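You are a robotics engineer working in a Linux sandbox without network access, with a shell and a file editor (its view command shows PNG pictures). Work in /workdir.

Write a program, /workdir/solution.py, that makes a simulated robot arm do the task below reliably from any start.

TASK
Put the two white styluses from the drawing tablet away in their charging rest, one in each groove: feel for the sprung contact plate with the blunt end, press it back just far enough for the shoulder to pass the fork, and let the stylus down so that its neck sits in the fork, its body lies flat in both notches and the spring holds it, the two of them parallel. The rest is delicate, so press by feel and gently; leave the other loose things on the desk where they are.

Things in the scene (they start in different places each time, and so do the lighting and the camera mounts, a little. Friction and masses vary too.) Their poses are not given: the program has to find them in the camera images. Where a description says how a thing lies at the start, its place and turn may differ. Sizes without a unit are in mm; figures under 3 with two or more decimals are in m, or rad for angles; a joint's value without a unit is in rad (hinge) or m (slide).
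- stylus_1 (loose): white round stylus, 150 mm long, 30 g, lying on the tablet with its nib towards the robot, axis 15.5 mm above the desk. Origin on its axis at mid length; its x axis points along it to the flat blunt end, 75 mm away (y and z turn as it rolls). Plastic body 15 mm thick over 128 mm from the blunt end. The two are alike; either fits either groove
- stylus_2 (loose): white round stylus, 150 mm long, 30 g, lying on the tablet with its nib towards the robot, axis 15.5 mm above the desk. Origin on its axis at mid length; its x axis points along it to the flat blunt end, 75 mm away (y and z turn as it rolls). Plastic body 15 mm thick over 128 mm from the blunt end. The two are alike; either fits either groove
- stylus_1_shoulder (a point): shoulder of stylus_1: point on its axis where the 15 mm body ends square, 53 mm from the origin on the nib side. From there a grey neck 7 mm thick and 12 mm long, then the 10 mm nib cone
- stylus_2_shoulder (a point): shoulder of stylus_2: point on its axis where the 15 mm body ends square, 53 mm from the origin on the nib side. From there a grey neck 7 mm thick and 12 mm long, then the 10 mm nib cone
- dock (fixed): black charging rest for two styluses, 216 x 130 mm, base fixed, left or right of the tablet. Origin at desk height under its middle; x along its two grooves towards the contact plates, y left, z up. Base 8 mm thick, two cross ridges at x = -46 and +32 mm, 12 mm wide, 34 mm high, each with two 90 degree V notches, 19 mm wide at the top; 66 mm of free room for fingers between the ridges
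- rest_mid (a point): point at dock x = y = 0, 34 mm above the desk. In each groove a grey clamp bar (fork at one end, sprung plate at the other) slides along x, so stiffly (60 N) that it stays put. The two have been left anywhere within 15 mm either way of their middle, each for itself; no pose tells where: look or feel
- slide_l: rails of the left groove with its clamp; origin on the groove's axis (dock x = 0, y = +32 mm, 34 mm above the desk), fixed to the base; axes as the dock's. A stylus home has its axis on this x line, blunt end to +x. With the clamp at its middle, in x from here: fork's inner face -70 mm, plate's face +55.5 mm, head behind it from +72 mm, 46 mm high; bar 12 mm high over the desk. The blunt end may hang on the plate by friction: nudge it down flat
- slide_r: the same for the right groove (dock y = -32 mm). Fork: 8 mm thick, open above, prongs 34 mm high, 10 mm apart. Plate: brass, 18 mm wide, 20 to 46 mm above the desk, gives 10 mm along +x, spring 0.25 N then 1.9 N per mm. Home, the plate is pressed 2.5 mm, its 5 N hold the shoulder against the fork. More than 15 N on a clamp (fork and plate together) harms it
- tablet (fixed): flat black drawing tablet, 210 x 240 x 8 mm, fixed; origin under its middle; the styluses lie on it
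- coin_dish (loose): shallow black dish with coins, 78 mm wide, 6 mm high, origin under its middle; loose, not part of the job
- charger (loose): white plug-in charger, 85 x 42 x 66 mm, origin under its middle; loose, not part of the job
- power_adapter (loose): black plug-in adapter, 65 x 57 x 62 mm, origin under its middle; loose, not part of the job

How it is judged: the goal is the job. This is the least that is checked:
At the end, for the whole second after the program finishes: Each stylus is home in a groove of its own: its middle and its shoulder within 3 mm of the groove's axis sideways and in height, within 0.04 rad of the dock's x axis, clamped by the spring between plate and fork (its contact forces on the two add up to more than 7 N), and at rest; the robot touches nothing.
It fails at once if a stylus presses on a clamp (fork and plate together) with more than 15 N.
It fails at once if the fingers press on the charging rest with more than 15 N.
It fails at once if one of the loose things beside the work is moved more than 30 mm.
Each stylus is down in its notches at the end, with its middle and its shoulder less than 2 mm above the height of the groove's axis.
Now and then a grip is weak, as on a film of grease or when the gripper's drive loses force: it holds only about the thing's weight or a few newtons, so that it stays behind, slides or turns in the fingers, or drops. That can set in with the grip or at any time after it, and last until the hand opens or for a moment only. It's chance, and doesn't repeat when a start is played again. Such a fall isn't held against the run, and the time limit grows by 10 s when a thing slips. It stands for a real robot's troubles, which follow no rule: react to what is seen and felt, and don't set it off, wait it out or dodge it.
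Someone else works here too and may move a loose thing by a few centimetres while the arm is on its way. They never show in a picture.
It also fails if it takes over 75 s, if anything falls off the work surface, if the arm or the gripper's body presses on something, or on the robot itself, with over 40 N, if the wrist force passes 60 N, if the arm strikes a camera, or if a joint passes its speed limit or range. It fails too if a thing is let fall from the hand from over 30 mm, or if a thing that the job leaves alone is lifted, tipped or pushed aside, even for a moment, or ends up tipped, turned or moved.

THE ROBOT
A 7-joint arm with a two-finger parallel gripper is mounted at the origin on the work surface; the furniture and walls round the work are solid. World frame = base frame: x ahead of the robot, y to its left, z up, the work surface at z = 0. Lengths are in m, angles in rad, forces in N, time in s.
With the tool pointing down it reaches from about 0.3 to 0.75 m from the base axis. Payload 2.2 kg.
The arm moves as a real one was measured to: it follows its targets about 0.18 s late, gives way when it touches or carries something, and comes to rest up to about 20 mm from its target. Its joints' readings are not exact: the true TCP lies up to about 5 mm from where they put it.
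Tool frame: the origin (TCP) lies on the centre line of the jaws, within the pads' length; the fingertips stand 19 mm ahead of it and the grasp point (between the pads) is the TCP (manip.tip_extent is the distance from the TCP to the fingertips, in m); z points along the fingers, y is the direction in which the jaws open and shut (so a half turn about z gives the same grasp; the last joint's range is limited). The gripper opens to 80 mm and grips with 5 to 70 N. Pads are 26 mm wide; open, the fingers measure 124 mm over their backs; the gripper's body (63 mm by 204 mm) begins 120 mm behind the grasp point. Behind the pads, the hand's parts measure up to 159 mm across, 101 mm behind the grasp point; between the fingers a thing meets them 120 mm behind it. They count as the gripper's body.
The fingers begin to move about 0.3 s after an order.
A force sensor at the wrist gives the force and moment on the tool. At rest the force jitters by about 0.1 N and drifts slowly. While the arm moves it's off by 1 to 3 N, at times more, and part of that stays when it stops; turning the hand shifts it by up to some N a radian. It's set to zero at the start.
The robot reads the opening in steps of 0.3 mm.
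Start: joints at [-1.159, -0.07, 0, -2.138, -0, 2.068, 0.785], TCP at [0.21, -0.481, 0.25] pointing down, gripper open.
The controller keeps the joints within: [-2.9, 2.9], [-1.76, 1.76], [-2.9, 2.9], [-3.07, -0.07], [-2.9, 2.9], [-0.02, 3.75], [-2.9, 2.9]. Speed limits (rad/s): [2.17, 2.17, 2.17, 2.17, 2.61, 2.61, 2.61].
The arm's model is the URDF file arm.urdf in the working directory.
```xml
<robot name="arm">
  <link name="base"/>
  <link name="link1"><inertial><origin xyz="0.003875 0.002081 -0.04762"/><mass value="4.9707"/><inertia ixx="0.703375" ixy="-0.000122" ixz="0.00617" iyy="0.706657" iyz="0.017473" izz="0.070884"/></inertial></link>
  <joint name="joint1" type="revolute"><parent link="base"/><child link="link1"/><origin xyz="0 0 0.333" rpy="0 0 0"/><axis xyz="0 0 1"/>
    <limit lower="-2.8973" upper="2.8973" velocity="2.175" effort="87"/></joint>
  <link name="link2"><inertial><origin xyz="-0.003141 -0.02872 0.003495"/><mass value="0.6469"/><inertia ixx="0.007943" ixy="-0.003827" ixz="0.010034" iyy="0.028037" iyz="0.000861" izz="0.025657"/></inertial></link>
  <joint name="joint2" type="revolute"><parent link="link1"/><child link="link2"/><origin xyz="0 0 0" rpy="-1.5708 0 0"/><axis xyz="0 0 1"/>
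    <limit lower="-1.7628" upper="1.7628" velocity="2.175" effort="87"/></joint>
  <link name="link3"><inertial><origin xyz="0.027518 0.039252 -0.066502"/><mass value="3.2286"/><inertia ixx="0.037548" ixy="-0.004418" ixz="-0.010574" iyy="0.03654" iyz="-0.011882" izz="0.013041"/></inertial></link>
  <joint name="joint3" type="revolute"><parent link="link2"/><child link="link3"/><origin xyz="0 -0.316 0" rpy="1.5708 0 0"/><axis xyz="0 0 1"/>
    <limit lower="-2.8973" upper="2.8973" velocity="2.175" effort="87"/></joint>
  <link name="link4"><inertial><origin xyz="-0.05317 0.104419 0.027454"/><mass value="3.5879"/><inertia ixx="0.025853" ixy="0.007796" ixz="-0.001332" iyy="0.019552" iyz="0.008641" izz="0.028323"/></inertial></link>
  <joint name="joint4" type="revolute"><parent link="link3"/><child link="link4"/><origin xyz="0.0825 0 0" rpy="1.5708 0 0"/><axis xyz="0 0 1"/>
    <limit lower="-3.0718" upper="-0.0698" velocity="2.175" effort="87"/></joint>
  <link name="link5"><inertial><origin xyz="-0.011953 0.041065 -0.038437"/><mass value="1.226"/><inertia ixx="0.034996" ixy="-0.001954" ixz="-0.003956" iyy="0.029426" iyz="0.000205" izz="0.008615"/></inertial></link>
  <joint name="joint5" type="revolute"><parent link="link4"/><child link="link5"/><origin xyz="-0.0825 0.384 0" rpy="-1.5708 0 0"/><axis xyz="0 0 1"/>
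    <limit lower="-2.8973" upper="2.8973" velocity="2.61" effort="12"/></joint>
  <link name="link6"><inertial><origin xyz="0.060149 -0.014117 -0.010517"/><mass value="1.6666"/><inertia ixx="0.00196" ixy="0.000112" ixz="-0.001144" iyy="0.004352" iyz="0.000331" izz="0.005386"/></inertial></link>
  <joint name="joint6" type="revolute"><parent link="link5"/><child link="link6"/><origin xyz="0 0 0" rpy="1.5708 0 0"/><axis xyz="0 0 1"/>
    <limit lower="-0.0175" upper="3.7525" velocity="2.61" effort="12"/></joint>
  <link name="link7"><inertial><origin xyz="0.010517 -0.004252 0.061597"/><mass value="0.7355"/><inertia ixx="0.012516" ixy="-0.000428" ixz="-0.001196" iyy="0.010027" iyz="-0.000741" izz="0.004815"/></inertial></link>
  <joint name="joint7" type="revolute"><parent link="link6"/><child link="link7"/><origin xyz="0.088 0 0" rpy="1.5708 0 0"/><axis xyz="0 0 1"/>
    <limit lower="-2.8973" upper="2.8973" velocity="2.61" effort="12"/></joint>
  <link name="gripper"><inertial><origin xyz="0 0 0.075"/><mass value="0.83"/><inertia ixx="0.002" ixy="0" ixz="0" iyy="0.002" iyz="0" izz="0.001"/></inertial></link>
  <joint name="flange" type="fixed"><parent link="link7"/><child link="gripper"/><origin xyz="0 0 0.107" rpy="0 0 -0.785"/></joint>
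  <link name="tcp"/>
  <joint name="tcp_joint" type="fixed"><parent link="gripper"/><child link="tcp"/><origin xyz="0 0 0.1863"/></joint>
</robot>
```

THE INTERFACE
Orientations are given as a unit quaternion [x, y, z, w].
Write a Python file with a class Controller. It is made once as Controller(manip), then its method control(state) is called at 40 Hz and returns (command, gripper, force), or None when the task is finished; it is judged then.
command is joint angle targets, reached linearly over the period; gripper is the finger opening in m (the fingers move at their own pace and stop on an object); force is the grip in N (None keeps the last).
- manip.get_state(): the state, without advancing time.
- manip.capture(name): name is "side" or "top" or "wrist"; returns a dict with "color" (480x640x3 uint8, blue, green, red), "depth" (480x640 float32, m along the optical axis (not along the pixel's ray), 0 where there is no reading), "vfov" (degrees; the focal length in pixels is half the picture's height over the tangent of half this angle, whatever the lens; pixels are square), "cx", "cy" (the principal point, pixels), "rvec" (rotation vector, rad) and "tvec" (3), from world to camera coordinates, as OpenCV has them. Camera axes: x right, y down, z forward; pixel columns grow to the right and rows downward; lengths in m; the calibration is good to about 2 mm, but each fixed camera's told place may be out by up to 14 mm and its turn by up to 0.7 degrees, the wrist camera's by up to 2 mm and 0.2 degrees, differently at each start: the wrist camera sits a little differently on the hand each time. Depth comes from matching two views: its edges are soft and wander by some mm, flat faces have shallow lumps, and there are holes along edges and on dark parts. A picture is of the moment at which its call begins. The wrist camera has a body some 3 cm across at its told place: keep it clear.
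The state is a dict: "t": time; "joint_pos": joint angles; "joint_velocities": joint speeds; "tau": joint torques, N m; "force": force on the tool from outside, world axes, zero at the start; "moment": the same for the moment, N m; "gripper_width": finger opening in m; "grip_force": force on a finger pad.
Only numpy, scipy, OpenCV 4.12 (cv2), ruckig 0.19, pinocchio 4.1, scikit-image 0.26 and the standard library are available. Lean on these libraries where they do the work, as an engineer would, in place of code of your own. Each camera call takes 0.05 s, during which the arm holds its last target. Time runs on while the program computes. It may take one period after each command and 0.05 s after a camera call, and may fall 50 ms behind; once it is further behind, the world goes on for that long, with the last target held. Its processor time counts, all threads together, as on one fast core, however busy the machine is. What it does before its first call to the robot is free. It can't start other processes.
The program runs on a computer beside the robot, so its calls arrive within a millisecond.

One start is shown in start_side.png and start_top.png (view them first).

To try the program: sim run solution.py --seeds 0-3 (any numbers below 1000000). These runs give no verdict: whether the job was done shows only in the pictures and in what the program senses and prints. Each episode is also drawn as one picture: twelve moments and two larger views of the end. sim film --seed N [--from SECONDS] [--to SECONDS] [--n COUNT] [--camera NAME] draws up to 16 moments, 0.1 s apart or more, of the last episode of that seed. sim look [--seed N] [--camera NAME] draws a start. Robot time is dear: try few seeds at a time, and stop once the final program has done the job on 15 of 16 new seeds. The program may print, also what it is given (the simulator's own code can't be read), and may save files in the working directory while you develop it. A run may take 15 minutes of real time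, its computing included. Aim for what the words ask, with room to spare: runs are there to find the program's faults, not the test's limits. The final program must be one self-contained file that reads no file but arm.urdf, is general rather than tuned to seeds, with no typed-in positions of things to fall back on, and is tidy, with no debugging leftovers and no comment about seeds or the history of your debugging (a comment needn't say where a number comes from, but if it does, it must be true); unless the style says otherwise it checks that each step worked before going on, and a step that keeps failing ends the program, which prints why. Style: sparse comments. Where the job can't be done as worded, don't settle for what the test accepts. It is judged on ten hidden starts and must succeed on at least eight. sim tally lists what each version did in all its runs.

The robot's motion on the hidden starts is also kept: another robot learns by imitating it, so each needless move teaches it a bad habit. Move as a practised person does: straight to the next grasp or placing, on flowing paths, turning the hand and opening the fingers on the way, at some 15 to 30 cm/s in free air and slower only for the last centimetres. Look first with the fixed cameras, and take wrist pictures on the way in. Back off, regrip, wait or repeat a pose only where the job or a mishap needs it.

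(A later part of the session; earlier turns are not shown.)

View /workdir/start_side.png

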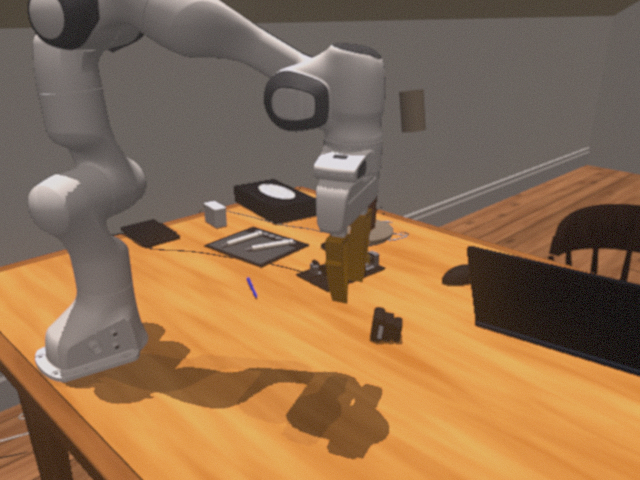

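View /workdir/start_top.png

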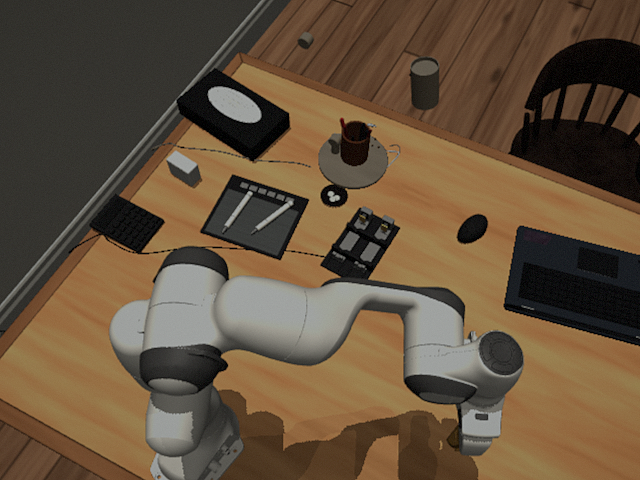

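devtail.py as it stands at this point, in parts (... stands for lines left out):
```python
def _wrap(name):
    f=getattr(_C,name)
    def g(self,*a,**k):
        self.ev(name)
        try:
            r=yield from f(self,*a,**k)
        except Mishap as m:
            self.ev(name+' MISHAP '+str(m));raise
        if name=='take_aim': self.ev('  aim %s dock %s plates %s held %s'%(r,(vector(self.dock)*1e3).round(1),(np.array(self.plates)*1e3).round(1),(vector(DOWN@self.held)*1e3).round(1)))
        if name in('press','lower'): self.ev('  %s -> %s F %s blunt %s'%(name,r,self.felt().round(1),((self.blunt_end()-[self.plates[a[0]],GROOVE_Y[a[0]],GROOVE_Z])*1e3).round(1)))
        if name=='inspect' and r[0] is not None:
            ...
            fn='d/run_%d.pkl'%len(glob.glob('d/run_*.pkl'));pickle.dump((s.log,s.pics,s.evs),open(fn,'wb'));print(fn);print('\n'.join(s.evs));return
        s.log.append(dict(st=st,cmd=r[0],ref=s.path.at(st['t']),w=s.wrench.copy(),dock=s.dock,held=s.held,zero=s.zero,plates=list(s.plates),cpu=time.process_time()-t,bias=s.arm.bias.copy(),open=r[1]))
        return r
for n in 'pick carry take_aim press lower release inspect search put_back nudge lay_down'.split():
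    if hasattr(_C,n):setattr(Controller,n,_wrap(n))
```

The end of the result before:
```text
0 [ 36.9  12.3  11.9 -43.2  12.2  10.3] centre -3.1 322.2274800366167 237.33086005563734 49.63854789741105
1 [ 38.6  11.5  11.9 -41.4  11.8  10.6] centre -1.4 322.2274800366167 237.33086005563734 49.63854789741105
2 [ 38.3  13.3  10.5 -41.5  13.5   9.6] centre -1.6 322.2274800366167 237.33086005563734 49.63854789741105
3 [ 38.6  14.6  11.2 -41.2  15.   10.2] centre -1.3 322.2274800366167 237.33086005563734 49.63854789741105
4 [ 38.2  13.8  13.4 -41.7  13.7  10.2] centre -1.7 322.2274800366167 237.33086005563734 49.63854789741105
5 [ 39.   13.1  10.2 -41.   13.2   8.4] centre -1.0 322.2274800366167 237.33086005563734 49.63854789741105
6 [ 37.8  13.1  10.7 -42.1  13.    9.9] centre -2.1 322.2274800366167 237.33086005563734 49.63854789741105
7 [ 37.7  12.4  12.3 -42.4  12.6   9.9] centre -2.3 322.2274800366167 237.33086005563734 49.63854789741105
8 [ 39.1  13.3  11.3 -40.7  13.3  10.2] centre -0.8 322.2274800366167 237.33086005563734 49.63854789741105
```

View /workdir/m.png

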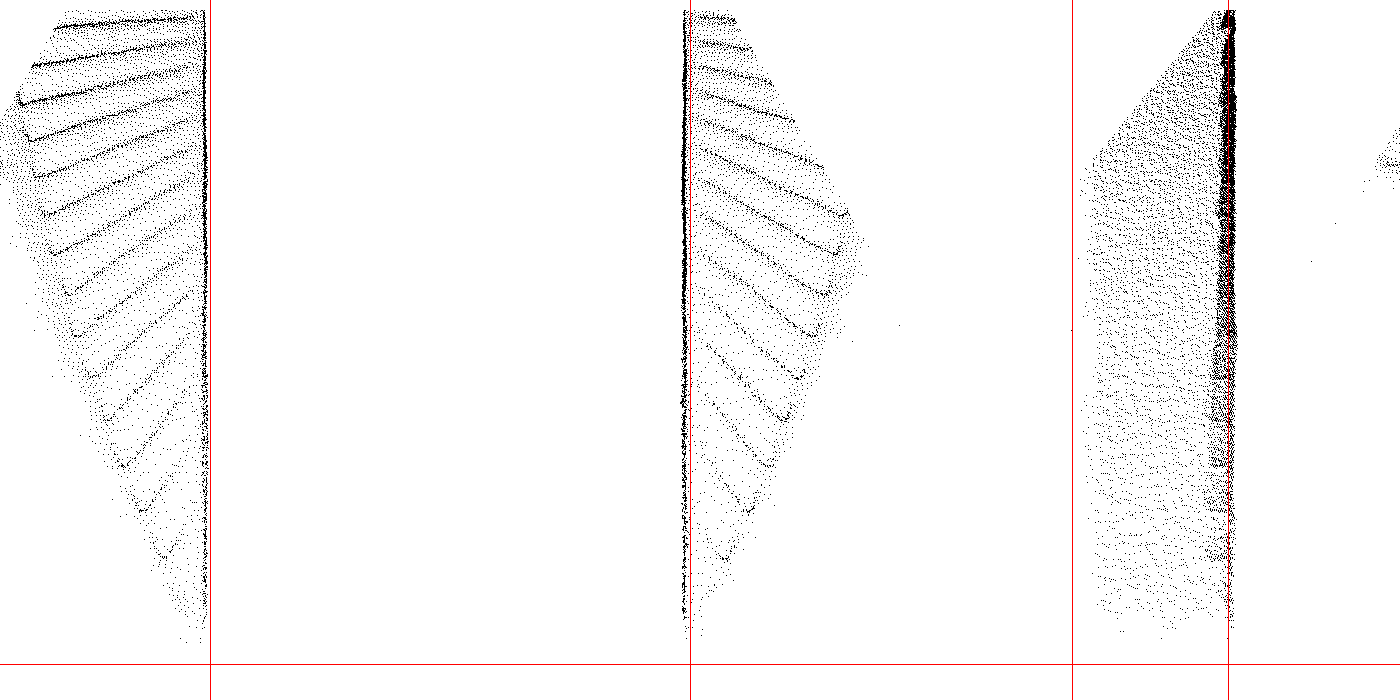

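```bash
cd /workdir; python - <<'E'
s=open('solution.py').read()
a=s.index('# ---------------------------------------------------------------- the job')
s=s[:a]+'''# ---------------------------------------------------------------- the job

class Controller:
    """The steps are generators that yield once per control period."""

    def __init__(self, manip):
        self.manip, self.arm = manip, Arm()
        self.job = self.run()
        self.state = self.path = None
        self.opening, self.lead = OPENING, LEAD
        self.wrench, self.touching = np.zeros(6), False
        self.forces, self.zero = deque(maxlen=8), np.zeros(3)
        self.dock, self.plates, self.dock_seen = None, None, False
        self.groove, self.filled = None, []
        self.target = self.spare = None  # where the stylus in work and the other loose one are believed to be
        self.bed = None  # where the stylus in work lay on the tablet
        self.held = None  # its frame in the tool's, while it is in the hand
        self.jaw_centre = 0.0  # the middle between the pads, as the wrist camera sees it

    def control(self, state):
        self.state = state
        self.forces.append(state["force"])
        if self.path is None:
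            self.path = Path(vector(self.tool @ DOWN))
        try:
            next(self.job)
        except StopIteration:
            return None
        except Failure as failure:
            print(f"Giving up: {failure}")
            return None
        self.path.forget(self.now - 0.2)
        return self.arm.command(self.state, self.path, self.lead, self.wrench, self.touching), self.opening, GRIP

    # ---- senses

    @property
    def now(self):
        return self.state["t"]

    @property
    def tool(self):
        return self.arm.fk(self.state["joint_pos"])

    def tare(self):
        self.zero = np.mean(self.forces, axis=0)

    def felt(self):
        """The outside force since the last tare, in the rest's axes."""
        return (np.mean(list(self.forces)[-2:], axis=0) - self.zero) @ self.dock[:3, :3]

    def seat(self):
        """The frame of a stylus that lies in the groove and just touches the free plate."""
        return self.dock @ shift(self.plates[self.groove], GROOVE_Y[self.groove], GROOVE_Z)

    def blunt_end(self, tool):
        return local(self.seat(), (tool @ self.held)[:3, 3])

    def look(self):
        self.lead = LEAD + DT  # the target is held while the picture is taken
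        yield
        self.lead = LEAD
        tool = self.arm.fk(self.manip.get_state()["joint_pos"])
        shot = self.manip.capture("wrist")
        self.state = self.manip.get_state()
        return CloseUp(shot, tool)

    def overview(self, name):
        view = Overview(self.manip.capture(name))
        self.state = self.manip.get_state()
        return view

    def is_other(self, stylus, margin):
        """Whether this is a stylus that is already home or still waiting."""
        _, y, z = local(self.dock, along(stylus, BALANCE))
        if any(np.hypot(y - GROOVE_Y[groove], z - GROOVE_Z) < margin for groove in self.filled):
            return True
        return self.spare is not None and apart(stylus, self.spare) < min(0.03, apart(stylus, self.target))

    def spot(self, view):
        """Updates the target from a picture; returns how far off it was, or None if it isn't seen."""
        seen = [stylus for stylus in view.styluses(self.target[:3, 0]) if not self.is_other(stylus, 0.006)]
        if not seen:
            return None
        expected, self.target = self.target, min(seen, key=lambda stylus: apart(stylus, self.target))
        return max(apart(expected, self.target), 0.05 * np.linalg.norm(expected[:3, 0] - self.target[:3, 0]))

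    def measure_dock(self, view):
        """Updates the rest's pose; returns where the groove's plate is now, or None."""
        dock = self.dock
        if not self.dock_seen:
            yield
            dock = view.align_dock(dock)
        for scale in (0.002, 0.0007):
            yield
            dock = view.fit_dock(dock, scale)
            if dock is None:
                return None
        self.dock, self.dock_seen = dock, True
        return view.plate(dock, self.groove)

    def measure_held(self, view):
        def between_pads(points):
            x, y, z = local(view.tool, points).T
            return (abs(y) < 0.012) & (z < 0.022 + 0.6 * abs(x))

        for stylus in view.styluses(view.tool[:3, 0], between_pads, 1):
            held = np.linalg.inv(view.tool) @ stylus
            _, y, z = along(held, held[0, 3] / held[0, 0])
            if abs(y) < 0.006 and abs(held[1, 0]) < 0.05 and z < self.manip.tip_extent + 0.004:
                self.held, self.jaw_centre = frame(held[:3, 3], held[:3, 0], -UP), y
                return True
        return False

    # ---- moves

    def tick(self):
        yield
        if self.held is not None and self.state["gripper_width"] < 0.005:
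            stylus, self.held = self.tool @ self.held, None
            self.target = frame(stylus[:3, 3] + (LYING_Z - stylus[2, 3]) * UP, stylus[:3, 0] * (1 - UP))
            raise Lost("the stylus slipped out of the fingers")

    def wait(self, seconds):
        end = self.now + seconds
        while self.now < end:
            yield from self.tick()

    def go(self, tool, speed=FAST, accel=0.8):
        goal = vector(tool @ DOWN)
        if not 0.25 < np.hypot(*goal[:2]) < 0.78:
            raise Failure("the work is out of the arm's reach")
        centre = np.arctan2(goal[1], goal[0]) + np.pi / 4  # the yaw at which the last joint is centred
        turn = (goal[5] - centre + np.pi) % (2 * np.pi) - np.pi
        goal[5] = centre + np.clip(turn, -2.85, 2.85)
        self.path.add(self.now + LEAD + DT, goal, speed, accel)

    def creep(self, tool):
        self.go(tool, SLOW, 0.1)

    def stop(self):
        """Brings the reference to rest where the tool is."""
        self.path.halt(self.now)
        self.go(self.tool, NEAR)

    def until(self, distance=0.0, limit=np.inf):
        """Follows the path to within a distance of its goal; returns False if a force stopped it."""
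        while self.now + LEAD < self.path.end() and self.path.remaining(self.now + LEAD) > distance:
            yield from self.tick()
            if np.linalg.norm(self.felt()) > limit:
                self.stop()
                return False
        return True

    def rise(self, height):
        """Goes straight up, until the next stroke may start sideways."""
        goal = matrix(self.path.goal) @ DOWN
        if goal[2, 3] < height - 0.01:
            self.go(shift(z=height - goal[2, 3]) @ goal)
            yield from self.until(0.035)

    def push(self, forward, down=0.0):
        """Makes the arm exert a force at the held stylus's blunt end."""
        force = self.dock[:3, :3] @ [forward, 0, -down]
        self.wrench = np.r_[force, np.cross(self.tool[:3, :3] @ self.held[:3, 3], force)]

    def open_fingers(self):
        self.held, self.opening = None, OPENING
        deadline = self.now + 1.5
        while self.state["gripper_width"] < 0.021:
            if self.now > deadline:
                raise Failure("the fingers don't open")
            yield
        self.touching = False

    def close_fingers(self):
        self.opening = 0.0
        deadline, gripping = self.now + 1.5, 0
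        while gripping < 3 and self.now < deadline:
            yield
            gripping += self.state["gripper_width"] < 2 * RADIUS
        if self.state["gripper_width"] > 0.019:
            yield from self.open_fingers()
            self.opening = OPENING
            raise Mishap("the fingers didn't close on the stylus")
        self.held = np.linalg.inv(self.tool) @ self.target
        self.held = frame(self.held[:3, 3] * [1, 0, 1] + [0, self.jaw_centre, 0], self.held[:3, 0] * [1, 0, 1], -UP)

    # ---- picking

    def grasp_pose(self, reach):
        return self.target @ shift(-reach, self.jaw_centre, self.manip.tip_extent - BITE) @ DOWN

    def hover_pose(self, reach):
        x, y, z, _, pitch, yaw = vector(self.grasp_pose(reach) @ DOWN)
        return matrix(np.r_[x, y, max(z + 0.03, TRAVEL_Z), 0, pitch, yaw]) @ DOWN

    def usual_reach(self):
        """Grips near the balance point, shifted so that the pads will come down between the ridges."""
        return BALANCE + 0.5 * (self.plates[self.groove] - PLATE_X)

    def pick(self):
        reach = self.usual_reach()
        self.opening = OPENING
        yield from self.rise(TRAVEL_Z)
        for distance in (0.1, 0.04, 0.02, 0.005):
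            self.go(self.hover_pose(reach))
            yield from self.until(distance)
            view = yield from self.look()
            off = self.spot(view)
            if off is not None and off < 0.008 and distance < 0.05:
                break
        if off is None:
            raise Lost("the stylus isn't where it was expected")
        if self.bed is None:
            self.bed = self.target
        reach, self.opening = view.free_grip(self.target, reach)
        self.go(self.grasp_pose(reach), NEAR, 0.4)
        yield from self.until(0.04)
        self.tare()
        off = self.spot((yield from self.look()))
        if off is None or off > 0.008:
            self.stop()
            raise Mishap("the stylus moved")
        self.go(self.grasp_pose(reach), NEAR, 0.4)
        clear = yield from self.until(0.012, BUMP)
        if clear:
            self.opening = 0.0
            clear = yield from self.until(0.0, BUMP)
        if not clear and self.tool[2, 3] > self.grasp_pose(reach)[2, 3] + 0.0035:
            self.opening = OPENING
            raise Mishap("the fingers met something on their way down")
        yield from self.close_fingers()

    def regrip(self):
        """Grips a stylus that lies between the open fingers in the groove; False if it lies otherwise."""
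        tool_x = local(self.dock, self.tool[:3, 3])[0]
        blunt_x = local(self.dock, self.target[:3, 3])[0]
        reach = np.clip(self.usual_reach(), blunt_x - FINGER_ROOM[1], blunt_x - FINGER_ROOM[0])
        step = local(self.tool, self.grasp_pose(reach)[:3, 3])
        between_ridges = FINGER_ROOM[0] - 0.003 < tool_x < FINGER_ROOM[1] + 0.003
        if not between_ridges or abs(step[1]) > 0.004 or self.target[:3, 0] @ self.dock[:3, 0] < 0.99:
            return False
        self.tare()
        self.go(self.grasp_pose(reach), 0.03, 0.2)
        if not (yield from self.until(0.001, BUMP)):
            return False
        yield from self.close_fingers()
        return True

    def search(self):
        """Finds a lost stylus, from ever further away, and waits for it to lie still."""
        self.opening = OPENING
        for height in (TRAVEL_Z + 0.02, 0.28):
            yield from self.rise(TRAVEL_Z)
            x, y, _ = along(self.target, BALANCE)
            self.go(matrix(np.r_[x, y, height, 0, 0, self.path.goal[5]]) @ DOWN)
            yield from self.until(0.01)
            view = yield from self.look()
            off = self.spot(view)
            for _ in range(12):
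                if off is None or off < 0.002:
                    break
                yield from self.wait(0.15)
                view = yield from self.look()
                off = self.spot(view)
            if off is not None:
                turned = reversed_stylus(self.target)
                if view.neck_points(turned) > 3 * view.neck_points(self.target) + 10:
                    self.target = turned
                return
        for name in ("top", "side"):
            for stylus in self.overview(name).styluses():
                if not self.is_other(stylus, 0.04) and apart(stylus, self.target) > 0.1:
                    self.target = stylus
                    return
        raise Failure("no camera shows the lost stylus")

    # ---- placing

    def holding_at(self, press, height):
        """The tool pose that puts the stylus level, this far past the free plate and above its seat."""
        return self.seat() @ shift(press, 0, height) @ np.linalg.inv(self.held)

    def take_aim(self):
        """Measures stylus and plate in one picture, so that the camera's own errors cancel."""
        view = yield from self.look()
        held_seen = self.measure_held(view)
        plate = yield from self.measure_dock(view)
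        if plate is not None:
            self.plates[self.groove] = plate
        return held_seen, plate is not None

    def sits_straight(self):
        return abs(self.held[2, 0]) < 0.2

    def carry(self):
        """Brings the stylus to just short of the plate, high enough to pass over the fork."""
        if np.linalg.norm(self.blunt_end(self.tool)[:2]) > 0.015 or self.tool[2, 3] > TRAVEL_Z - 0.01:
            yield from self.rise(TRAVEL_Z)
            if not self.measure_held((yield from self.look())):
                yield from self.until()
                if not self.measure_held((yield from self.look())):
                    raise Askew("the stylus can't be seen in the fingers")
            for distance in (0.09, 0.035, 0.0):
                if not self.sits_straight():
                    raise Askew("the stylus has turned in the fingers")
                self.go(self.holding_at(-GAP, CARRY_HEIGHT))
                yield from self.until(distance)
                held_seen, plate_seen = yield from self.take_aim()
                if held_seen and plate_seen and distance < 0.05 and self.sits_straight():
                    break
            else:
                if not plate_seen:
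                    raise Mishap("the contact plate can't be seen")
                raise Askew("the stylus has turned in the fingers")
        for distance in (0.012, 0.001):
            self.go(self.holding_at(-GAP, PASS_HEIGHT), 0.06, 0.3)
            if distance > 0.01:
                yield from self.until(0.025)
                self.tare()
            if not (yield from self.until(distance, BUMP)):
                raise Askew("the stylus met something above the groove")
            if distance > 0.01 and not ((yield from self.take_aim())[0] and self.sits_straight()):
                raise Askew("the stylus has turned in the fingers")

    def press(self):
        """Feels for the plate and presses it back; returns the blunt end's travel, or None if the grip gave."""
        met, touched = 0.0, False
        self.touching = True
        self.creep(self.holding_at(PRESS, PASS_HEIGHT))
        deadline = self.path.end() + 1.0
        while self.now < deadline and met < 0.003:
            yield from self.tick()
            x, force = self.blunt_end(self.tool)[0], -self.felt()[0]
            if force > 1.5 and x > 0.002 - GAP:
                touched = True
                met += 0.4 * (x - (force - PRELOAD) / SPRING - met)
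                self.creep(self.holding_at(met + PRESS, PASS_HEIGHT))
            elif x < -GAP / 2 and not touched:
                self.tare()
            elif x > 0.003:
                return None
            ahead = self.blunt_end(matrix(self.path.at(self.now + LEAD)) @ DOWN)[0]
            self.push(min(SPRING * np.clip(ahead - met, 0, PRESS), force + 3.5))
            if force > SPRING * PRESS - 0.3:
                plate = (yield from self.look()).plate(self.dock, self.groove)
                short = 0.0 if plate is None else PRESS - 0.0007 - (plate - self.plates[self.groove])
                return met + PRESS + np.clip(short, 0, 0.001)
        return None

    def lower(self, travel, force):
        """Slides the stylus down the plate into the notches; False if the press was lost on the way."""
        self.creep(self.holding_at(travel, -0.0015))
        drag = 0.0
        while self.now < self.path.end() + 0.5:
            yield from self.tick()
            pressing, upward = -self.felt()[0], self.felt()[2]
            if pressing < force - 4.5:
                return False
            if upward > SEATING:
                break
            drag += 0.4 * (np.clip(0.7 * upward + 0.5, 0, 2.5) - drag)
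            self.push(min(force, pressing + 2), drag)
        return True

    def ease_off(self):
        """Takes the hand's force off the stylus, so that it doesn't snap against the fork when let go."""
        self.path.halt(self.now)
        start = max(-self.felt()[0], 0)
        self.creep(shift(*-self.dock[:3, 0] * min(start / SPRING, PRESS - HOME_PRESS + 0.0003)) @ self.tool)
        for share in np.linspace(1, 0, 12):
            self.push(start * share)
            yield from self.tick()

    def lay_on_fork(self):
        """Lays the stylus loosely in the groove, from where it can be gripped anew."""
        self.measure_held((yield from self.look()))
        x, _, height = self.blunt_end(self.tool)
        if height > LOOSE_HEIGHT and self.sits_straight():
            self.go(self.holding_at(-0.0015, height), 0.03, 0.2)
            yield from self.until(0.002, SEATING)
            self.creep(self.holding_at(-0.0015, LOOSE_HEIGHT))
            yield from self.until(0.0, SEATING)

    def put_back(self):
        """Lays a badly held stylus on the tablet again."""
        yield from self.rise(TRAVEL_Z)
        self.target = self.bed
        pitch = np.clip(np.arcsin(self.held[2, 0]), -0.4, 0.4)
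        down = shift(z=0.002 + 0.013 * abs(pitch)) @ self.grasp_pose(BALANCE) @ matrix(np.r_[0, 0, 0, 0, pitch, 0])
        self.go(shift(z=TRAVEL_Z - down[2, 3]) @ down)
        yield from self.until(0.003)
        self.tare()
        self.go(down, 0.05, 0.3)
        yield from self.until(0.0, BUMP)
        yield from self.open_fingers()

    def let_go(self):
        """Opens the fingers and looks; returns whether the stylus is clamped and whether it lies flat."""
        self.target = self.tool @ self.held
        yield from self.open_fingers()
        for _ in range(2):
            view = yield from self.look()
            seen = self.spot(view) is not None
            plate = yield from self.measure_dock(view)
            if seen and plate is not None:
                break
            yield from self.wait(0.2)
        if not seen:
            raise Lost("the stylus isn't in the groove")
        ends = local(self.seat(), np.array([along(self.target, 0), along(self.target, BODY)]))
        pressed = ends[0, 0] if plate is None else plate - self.plates[self.groove]
        clamped = pressed > 0.0012 and abs(ends[:, 1]).max() < 0.0025 and ends[1, 2] < LOOSE_HEIGHT
        return clamped, abs(ends[:, 2]).max() < 0.0013

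    def insert(self):
        finger_x = self.plates[self.groove] + HOME_PRESS - self.held[0, 3]
        lowered = False
        if FINGER_ROOM[0] - 0.003 < finger_x < FINGER_ROOM[1] + 0.002:
            travel = yield from self.press()
            lowered = travel is not None and (yield from self.lower(travel, SPRING * PRESS))
            yield from self.ease_off()
        if not lowered:
            yield from self.lay_on_fork()

    def nudge_flat(self):
        self.touching = True
        yield from self.lower(self.blunt_end(self.tool)[0] + 0.0003, 2.0)
        yield from self.ease_off()

    def stow(self):
        """Puts the target into the groove, starting from wherever the last try left it."""
        trouble, in_groove, clamped = None, False, False
        for _ in range(TRIES):
            try:
                if isinstance(trouble, Askew):
                    yield from self.put_back()
                elif isinstance(trouble, Lost):
                    yield from self.search()
                if self.held is None and not (in_groove and (yield from self.regrip())):
                    clamped = False
                    yield from self.pick()
                if clamped:
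                    yield from self.nudge_flat()
                else:
                    yield from self.carry()
                    yield from self.insert()
                clamped, flat = yield from self.let_go()
                if clamped and flat:
                    return
                in_groove = True
                trouble = Mishap("the stylus isn't flat in its notches" if clamped else "the stylus isn't clamped")
            except Mishap as mishap:
                trouble, in_groove, clamped = mishap, False, False
                self.wrench, self.touching = np.zeros(6), False
                if self.path.remaining(self.now) > 0.1:
                    self.go(matrix(self.path.at(self.now + 0.3)) @ DOWN)
            print(f"{self.now:.1f} s: {trouble}")
        raise Failure(f"{TRIES} tries failed; in the last one {trouble}")

    def survey(self):
        found, loose = None, []
        for name in ("top", "side"):
            view = self.overview(name)
            found, loose = found or view.dock(), max(loose, view.styluses(), key=len)
            if found and len(loose) == 2:
                self.dock, self.plates = found
                return sorted(loose, key=lambda stylus: np.linalg.norm(stylus[:3, 3] - self.tool[:3, 3]))
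        raise Failure("the fixed cameras don't show the rest and both styluses")

    def run(self):
        first, second = self.survey()
        far = int(local(self.dock, first[:3, 3])[1] > 0)
        for self.groove, self.target, self.spare in ((far, first, second), (1 - far, second, None)):
            self.bed = None
            yield from self.stow()
            self.filled.append(self.groove)
        yield from self.rise(TRAVEL_Z)
        yield from self.until()
'''
s=s.replace('''class Failure(Exception):''','''class Lost(Mishap):
    """The stylus has to be found again."""


class Askew(Mishap):
    """The stylus is held in a way in which it can't go in."""


class Failure(Exception):''')
a=s.index('FINGER_ROOM =');b=s.index("# The arm's own")
s=s[:a]+'''FINGER_ROOM = (-0.021, 0.007)  # TCP positions along the groove that keep the pads well off both ridges
GAP, PRESS = 0.006, 0.004  # where feeling for the plate starts, and how far the plate is pressed
LOOSE_HEIGHT, PASS_HEIGHT, CARRY_HEIGHT = 0.0065, 0.009, 0.044  # the stylus's axis above the groove's
TRAVEL_Z = 0.09

OPENING, GRIP = 0.04, 45.0
FAST, NEAR, SLOW = 0.29, 0.1, 0.012
BUMP, SEATING = 7.0, 5.0
TRIES = 6

'''+s[b:]
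s=s.replace('''    def forget(self, t):''','''    def remaining(self, t):
        delta = self.goal - self.at(t)
        return max(np.linalg.norm(delta[:3]), 0.1 * np.linalg.norm(delta[3:]))

    def forget(self, t):''')
s=s.replace('''    def align_dock(''','''    def free_grip(self, stylus, reach):
        """The grip nearest to the wanted one, and an opening, at which the tapered fingers have room."""
        x, y, z = local(stylus, self.points[self.scene]).T
        beside = (abs(y) > RADIUS + 0.003) & (abs(y) < 0.05) & (z > 0.002 - BITE) & (abs(x + BODY / 2) < BODY / 2)
        x, y, z = x[beside], y[beside], z[beside]
        options = []
        for opening in (OPENING, 0.026):
            swept = abs(y) < opening / 2 + 0.006 + 0.42 * (z + BITE)
            for offset in np.arange(-0.036, 0.037, 0.006):
                blocked = max(np.sum(swept & (abs(x + reach + offset) < 0.017)), 15)
                options.append((blocked, abs(offset) + 0.5 * (OPENING - opening), reach + offset, opening))
        return min(options)[2:]

    def align_dock(''')
s=s.replace('''            if stylus is not None:
                found.append(stylus)''','''            if stylus is not None and along(stylus, BALANCE)[2] > 0.003:
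                found.append(stylus)''')
open('solution.py','w').write(s)
d=open('devtail.py').read()
a=d.index("        if name=='take_aim'");b=d.index('        return r\n    return g')
d=d[:a]+'''        if name=='take_aim' and self.held is not None: self.ev('  aim %s dock %s plates %s held %s'%(r,(vector(self.dock)*1e3).round(1),(np.array(self.plates)*1e3).round(1),(vector(DOWN@self.held)*1e3).round(1)))
        if name in('press','lower','ease_off'): self.ev('  %s -> %s F %s blunt %s'%(name,r,self.felt().round(1),(self.blunt_end(self.tool)*1e3).round(1)))
        if name=='measure_dock': self.pl=r
        if name=='let_go': self.ev('  INSPECT %s blunt %s shoulder %s plate %s'%([bool(x) for x in r],(local(self.seat(),along(self.target,0))*1e3).round(1),(local(self.seat(),along(self.target,BODY))*1e3).round(1),self.pl and round((self.pl-self.plates[self.groove])*1e3,1)))
'''+d[b:]
d=d.replace("        self.ev(name)\n","        if name not in('take_aim','measure_dock','lower','ease_off','let_go'):self.ev(name)\n")
d=d.replace("'pick carry take_aim press lower release inspect search put_back nudge lay_down'","'pick carry take_aim press lower ease_off measure_dock let_go search put_back nudge_flat lay_on_fork regrip'")
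open('devtail.py','w').write(d)
E
sh r.sh 2-5; python show.py 1
```

View /workdir/m.png

```text
seed 2: ran (21.2 s, 0.05 s of it while the program computed)
  peaks (forces smoothed over 0.04 s; joint_speed as a share of its limit): {'wrist_N': 10.51, 'joint_speed': 0.31}
  printed:
    d/run_3.pkl
    0.05 pick
    4.03 carry
    5.55   aim (True, True) dock [ 560.5 -145.3    3.5   -9.7   -3.1 -273.8] plates [58.5 57.7] held [ 66.9   1.2 -13.7   0.    2.9  -3. ]
    5.75   aim (True, True) dock [ 560.5 -145.4    3.   -10.4   -2.3 -272.6] plates [58.5 57.9] held [ 66.7   1.2 -13.8   0.    3.4  -2.9]
    6.50   aim (True, True) dock [ 560.4 -145.3    2.4   -9.9   -2.1 -272.7] plates [58.5 57.6] held [ 66.7   1.2 -13.7   0.    2.6  -3.8]
    6.65 press
    7.83   press -> 0.0036613637766471697 F [-7.5  0.8 -0.1] blunt [3.5 0.  9. ]
    9.10   lower -> True F [-8.2  0.5  5.3] blunt [3.7 0.2 0.3]
    9.40   ease_off -> None F [-4.8  1.3  4. ] blunt [3.2 0.2 0.1]
    9.97   INSPECT [True, True] blunt [ 1.6 -0.4 -0. ] shoulder [-126.4   -0.4   -0.3] plate 2.7
    9.97 pick
    13.12 carry
    14.78   aim (True, True) dock [ 560.1 -145.1    4.1   -9.4   -4.8 -274.6] plates [60.2 57.6] held [ 67.9   1.3 -13.7  -0.    3.7  -2.4]
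    14.97   aim (True, True) dock [ 560.3 -145.6    3.7  -12.    -4.2 -274. ] plates [60.4 57.6] held [ 67.9   1.3 -13.6  -0.    2.9  -1.7]
    15.72   aim (True, True) dock [ 560.4 -145.8    3.2  -10.6   -2.8 -271. ] plates [60.4 57.6] held [ 67.9   1.2 -13.7   0.    4.2  -3.4]
    15.88 press
    17.23   press -> 0.0038221478327064838 F [-7.7 -0.2 -0.1] blunt [3.8 0.3 9.2]
    18.30   lower -> True F [-8.   0.8  5.2] blunt [3.8 0.2 0.9]
    18.60   ease_off -> None F [-4.9  1.7  3. ] blunt [3.3 0.2 0.8]
    19.18   INSPECT [True, True] blunt [ 1.8 -0.7  0.8] shoulder [-126.2   -1.1    0.4] plate 2.8
seed 3: ran (20.97 s, 0.07 s of it while the program computed)
  peaks (forces smoothed over 0.04 s; joint_speed as a share of its limit): {'wrist_N': 9.75, 'joint_speed': 0.58}
  printed:
    d/run_2.pkl
    0.05 pick
    3.38 carry
    5.30   aim (True, True) dock [ 547.   162.7    3.8   -5.7   -4.3 -207.4] plates [44.7 55.5] held [ 62.    1.6 -13.9   0.    0.3  -2.2]
    5.55   aim (True, True) dock [ 547.   163.2    4.4   -5.9   -6.2 -213.1] plates [44.2 55.5] held [ 62.1   1.6 -13.8   0.   -0.4  -4.2]
    6.28   aim (True, True) dock [ 546.7  163.6    4.7   -5.    -6.6 -207.7] plates [44.2 55.5] held [ 62.1   1.6 -13.9   0.    0.8  -2.9]
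    6.40 press
    7.83   press -> 0.003908482902749733 F [-7.3 -0.5 -0.1] blunt [3.7 0.3 9.2]
    9.35   lower -> True F [-8.5  0.2  5.1] blunt [ 3.7  0.3 -0.2]
    9.65   ease_off -> None F [-5.2  0.4  3.4] blunt [ 3.4  0.5 -0.3]
    10.22   INSPECT [True, True] blunt [ 1.8  0.2 -0.2] shoulder [-126.2   -0.    -0.6] plate 2.5
    10.22 pick
    13.00 carry
    14.35   aim (True, True) dock [ 546.4  163.     3.4   -7.3   -3.3 -204.6] plates [44.2 53.1] held [ 66.7   1.7 -13.9   0.    0.4  -3.1]
    14.55   aim (True, True) dock [ 546.9  162.9    3.9   -5.3   -4.5 -207.5] plates [44.2 52.5] held [ 66.7   1.6 -13.9   0.   -0.4  -2.9]
    15.30   aim (True, True) dock [ 546.8  163.7    4.3   -4.9   -4.7 -211. ] plates [44.2 52.7] held [ 66.7   1.6 -13.9   0.    0.3  -2.7]
    15.40 press
    16.50   press -> 0.002993419166969989 F [-7.9  0.   0.1] blunt [ 3.3 -0.   9. ]
    18.02   lower -> True F [-7.9  0.5  4.9] blunt [ 3.2  0.  -0.1]
    18.32   ease_off -> None F [-4.3  1.   3.5] blunt [ 2.6  0.2 -0.3]
    18.90   INSPECT [True, True] blunt [ 1.5 -0.1 -0.1] shoulder [-126.5   -0.2   -0.5] plate 2.3
seed 4: ran (21.33 s, 0.06 s of it while the program computed)
  peaks (forces smoothed over 0.04 s; joint_speed as a share of its limit): {'wrist_N': 9.68, 'joint_speed': 0.26}
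  printed:
    d/run_1.pkl
    0.05 pick
    3.48 carry
    5.53   aim (True, True) dock [537.  211.5   1.8  -7.   -2.3  76.3] plates [41.3 58.5] held [ 57.6   1.9 -13.8   0.   -0.6   0.2]
    5.72   aim (True, True) dock [536.8 211.8   2.4  -7.6  -3.9  71.2] plates [41.5 58.5] held [ 57.6   1.8 -13.8   0.    0.8  -2.6]
    6.47   aim (True, True) dock [536.6 212.5   2.7  -6.8  -4.9  71.6] plates [41.7 58.5] held [ 57.9   1.8 -13.9   0.    0.2  -2.3]
    6.58 press
    7.70   press -> 0.0033403166587340286 F [-7.5  0.1 -0.1] blunt [3.4 0.1 9. ]
    9.07   lower -> True F [-8.6  0.3  5.1] blunt [ 3.4  0.2 -0. ]
    9.38   ease_off -> None F [-5.4  0.8  3.4] blunt [ 3.   0.3 -0.1]
    9.95   INSPECT [True, True] blunt [ 1.4 -0.  -0.2] shoulder [-126.6   -0.2   -0.3] plate 2.2
    9.95 pick
    12.85 carry
    14.25   aim (True, True) dock [536.8 211.5   1.3  -7.4  -2.7  70.8] plates [41.7 61.4] held [ 67.9   1.7 -13.9   0.    2.5  -3.7]
    14.45   aim (True, True) dock [536.9 211.8   1.8  -6.9  -2.9  70. ] plates [41.7 61. ] held [ 67.9   1.9 -13.9  -0.    1.6  -1.2]
    15.20   aim (True, True) dock [536.6 212.4   2.2  -7.   -3.1  70.6] plates [41.7 60.8] held [ 67.9   1.8 -13.8  -0.    1.3  -1.7]
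    15.30 press
    16.85   press -> 0.00418648934399271 F [-7.3 -0.3  0. ] blunt [3.9 0.2 9.1]
    18.38   lower -> True F [-8.   0.4  4.7] blunt [ 3.9  0.3 -0.3]
    18.68   ease_off -> None F [-5.3  1.3  3.6] blunt [ 3.5  0.3 -0.4]
    19.25   INSPECT [True, True] blunt [ 1.9 -0.7 -0.3] shoulder [-126.1    0.2   -0.5] plate 2.5
seed 5: ran (23.62 s)
  peaks (forces smoothed over 0.04 s; joint_speed as a share of its limit): {'wrist_N': 9.95, 'joint_speed': 0.58}
  printed:
    3.8 s: the stylus slipped out of the fingers
    d/run_4.pkl
    0.05 pick
    3.30 carry
    3.77 carry MISHAP the stylus slipped out of the fingers
    3.77 search
    4.40 pick
    5.92 carry
    7.95   aim (True, True) dock [ 544.9  205.3    2.3   -5.6   -7.7 -278.9] plates [70.8 58.5] held [ 73.7   1.2 -13.9   0.    2.   -2.2]
    8.18   aim (True, True) dock [ 544.6  205.5    3.    -6.3   -8.5 -284.2] plates [70.3 58.5] held [ 74.3   1.2 -13.9   0.    2.2  -2.2]
    8.90   aim (True, True) dock [ 544.3  205.9    3.4   -5.7   -8.8 -274.8] plates [70.6 58.5] held [ 74.3   1.3 -14.    0.    1.7   1. ]
    9.00 press
    10.45   press -> 0.004094765056288508 F [-7.4 -0.4  0.1] blunt [3.9 0.2 9.2]
    11.68   lower -> True F [-8.1  0.6  5.2] blunt [ 4.   0.4 -0.5]
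    11.97   ease_off -> None F [-4.8  0.4  2.8] blunt [ 3.4  0.5 -0.5]
    12.57   INSPECT [True, True] blunt [ 1.8  0.2 -0.4] shoulder [-126.2   -0.1   -0.5] plate 2.1
    12.57 pick
    15.60 carry
    17.05   aim (True, True) dock [ 544.7  205.9    1.8   -7.4   -5.7 -278.8] plates [70.6 60.3] held [ 69.2   1.1 -14.   -0.    2.2  -5.1]
    17.23   aim (True, True) dock [ 544.6  205.8    2.4   -5.7   -6.9 -282.5] plates [70.6 60.3] held [ 68.6   1.1 -13.9   0.    1.2  -5.6]
    17.95   aim (True, True) dock [ 544.3  205.9    2.9   -5.7   -7.2 -278.9] plates [70.6 60.4] held [ 68.6   1.2 -13.9   0.    0.8  -2. ]
    18.05 press
    19.18   press -> 0.003457050620606936 F [-7.4  0.1 -0.1] blunt [3.5 0.1 9.2]
    20.70   lower -> True F [-8.1  0.6  4.3] blunt [ 3.5  0.3 -0.4]
    21.00   ease_off -> None F [-4.9 -0.1  3.3] blunt [ 3.   0.6 -0.5]
    21.60   INSPECT [True, True] blunt [ 1.6 -0.4 -0.4] shoulder [-126.4    0.5   -0.5] plate 2.4
seed 2 drawn, picture: /workdir/pics/film_15_2.png
seed 3 drawn, picture: /workdir/pics/film_15_3.png
seed 4 drawn, picture: /workdir/pics/film_15_4.png
seed 5 drawn, picture: /workdir/pics/film_15_5.png
4 run
```

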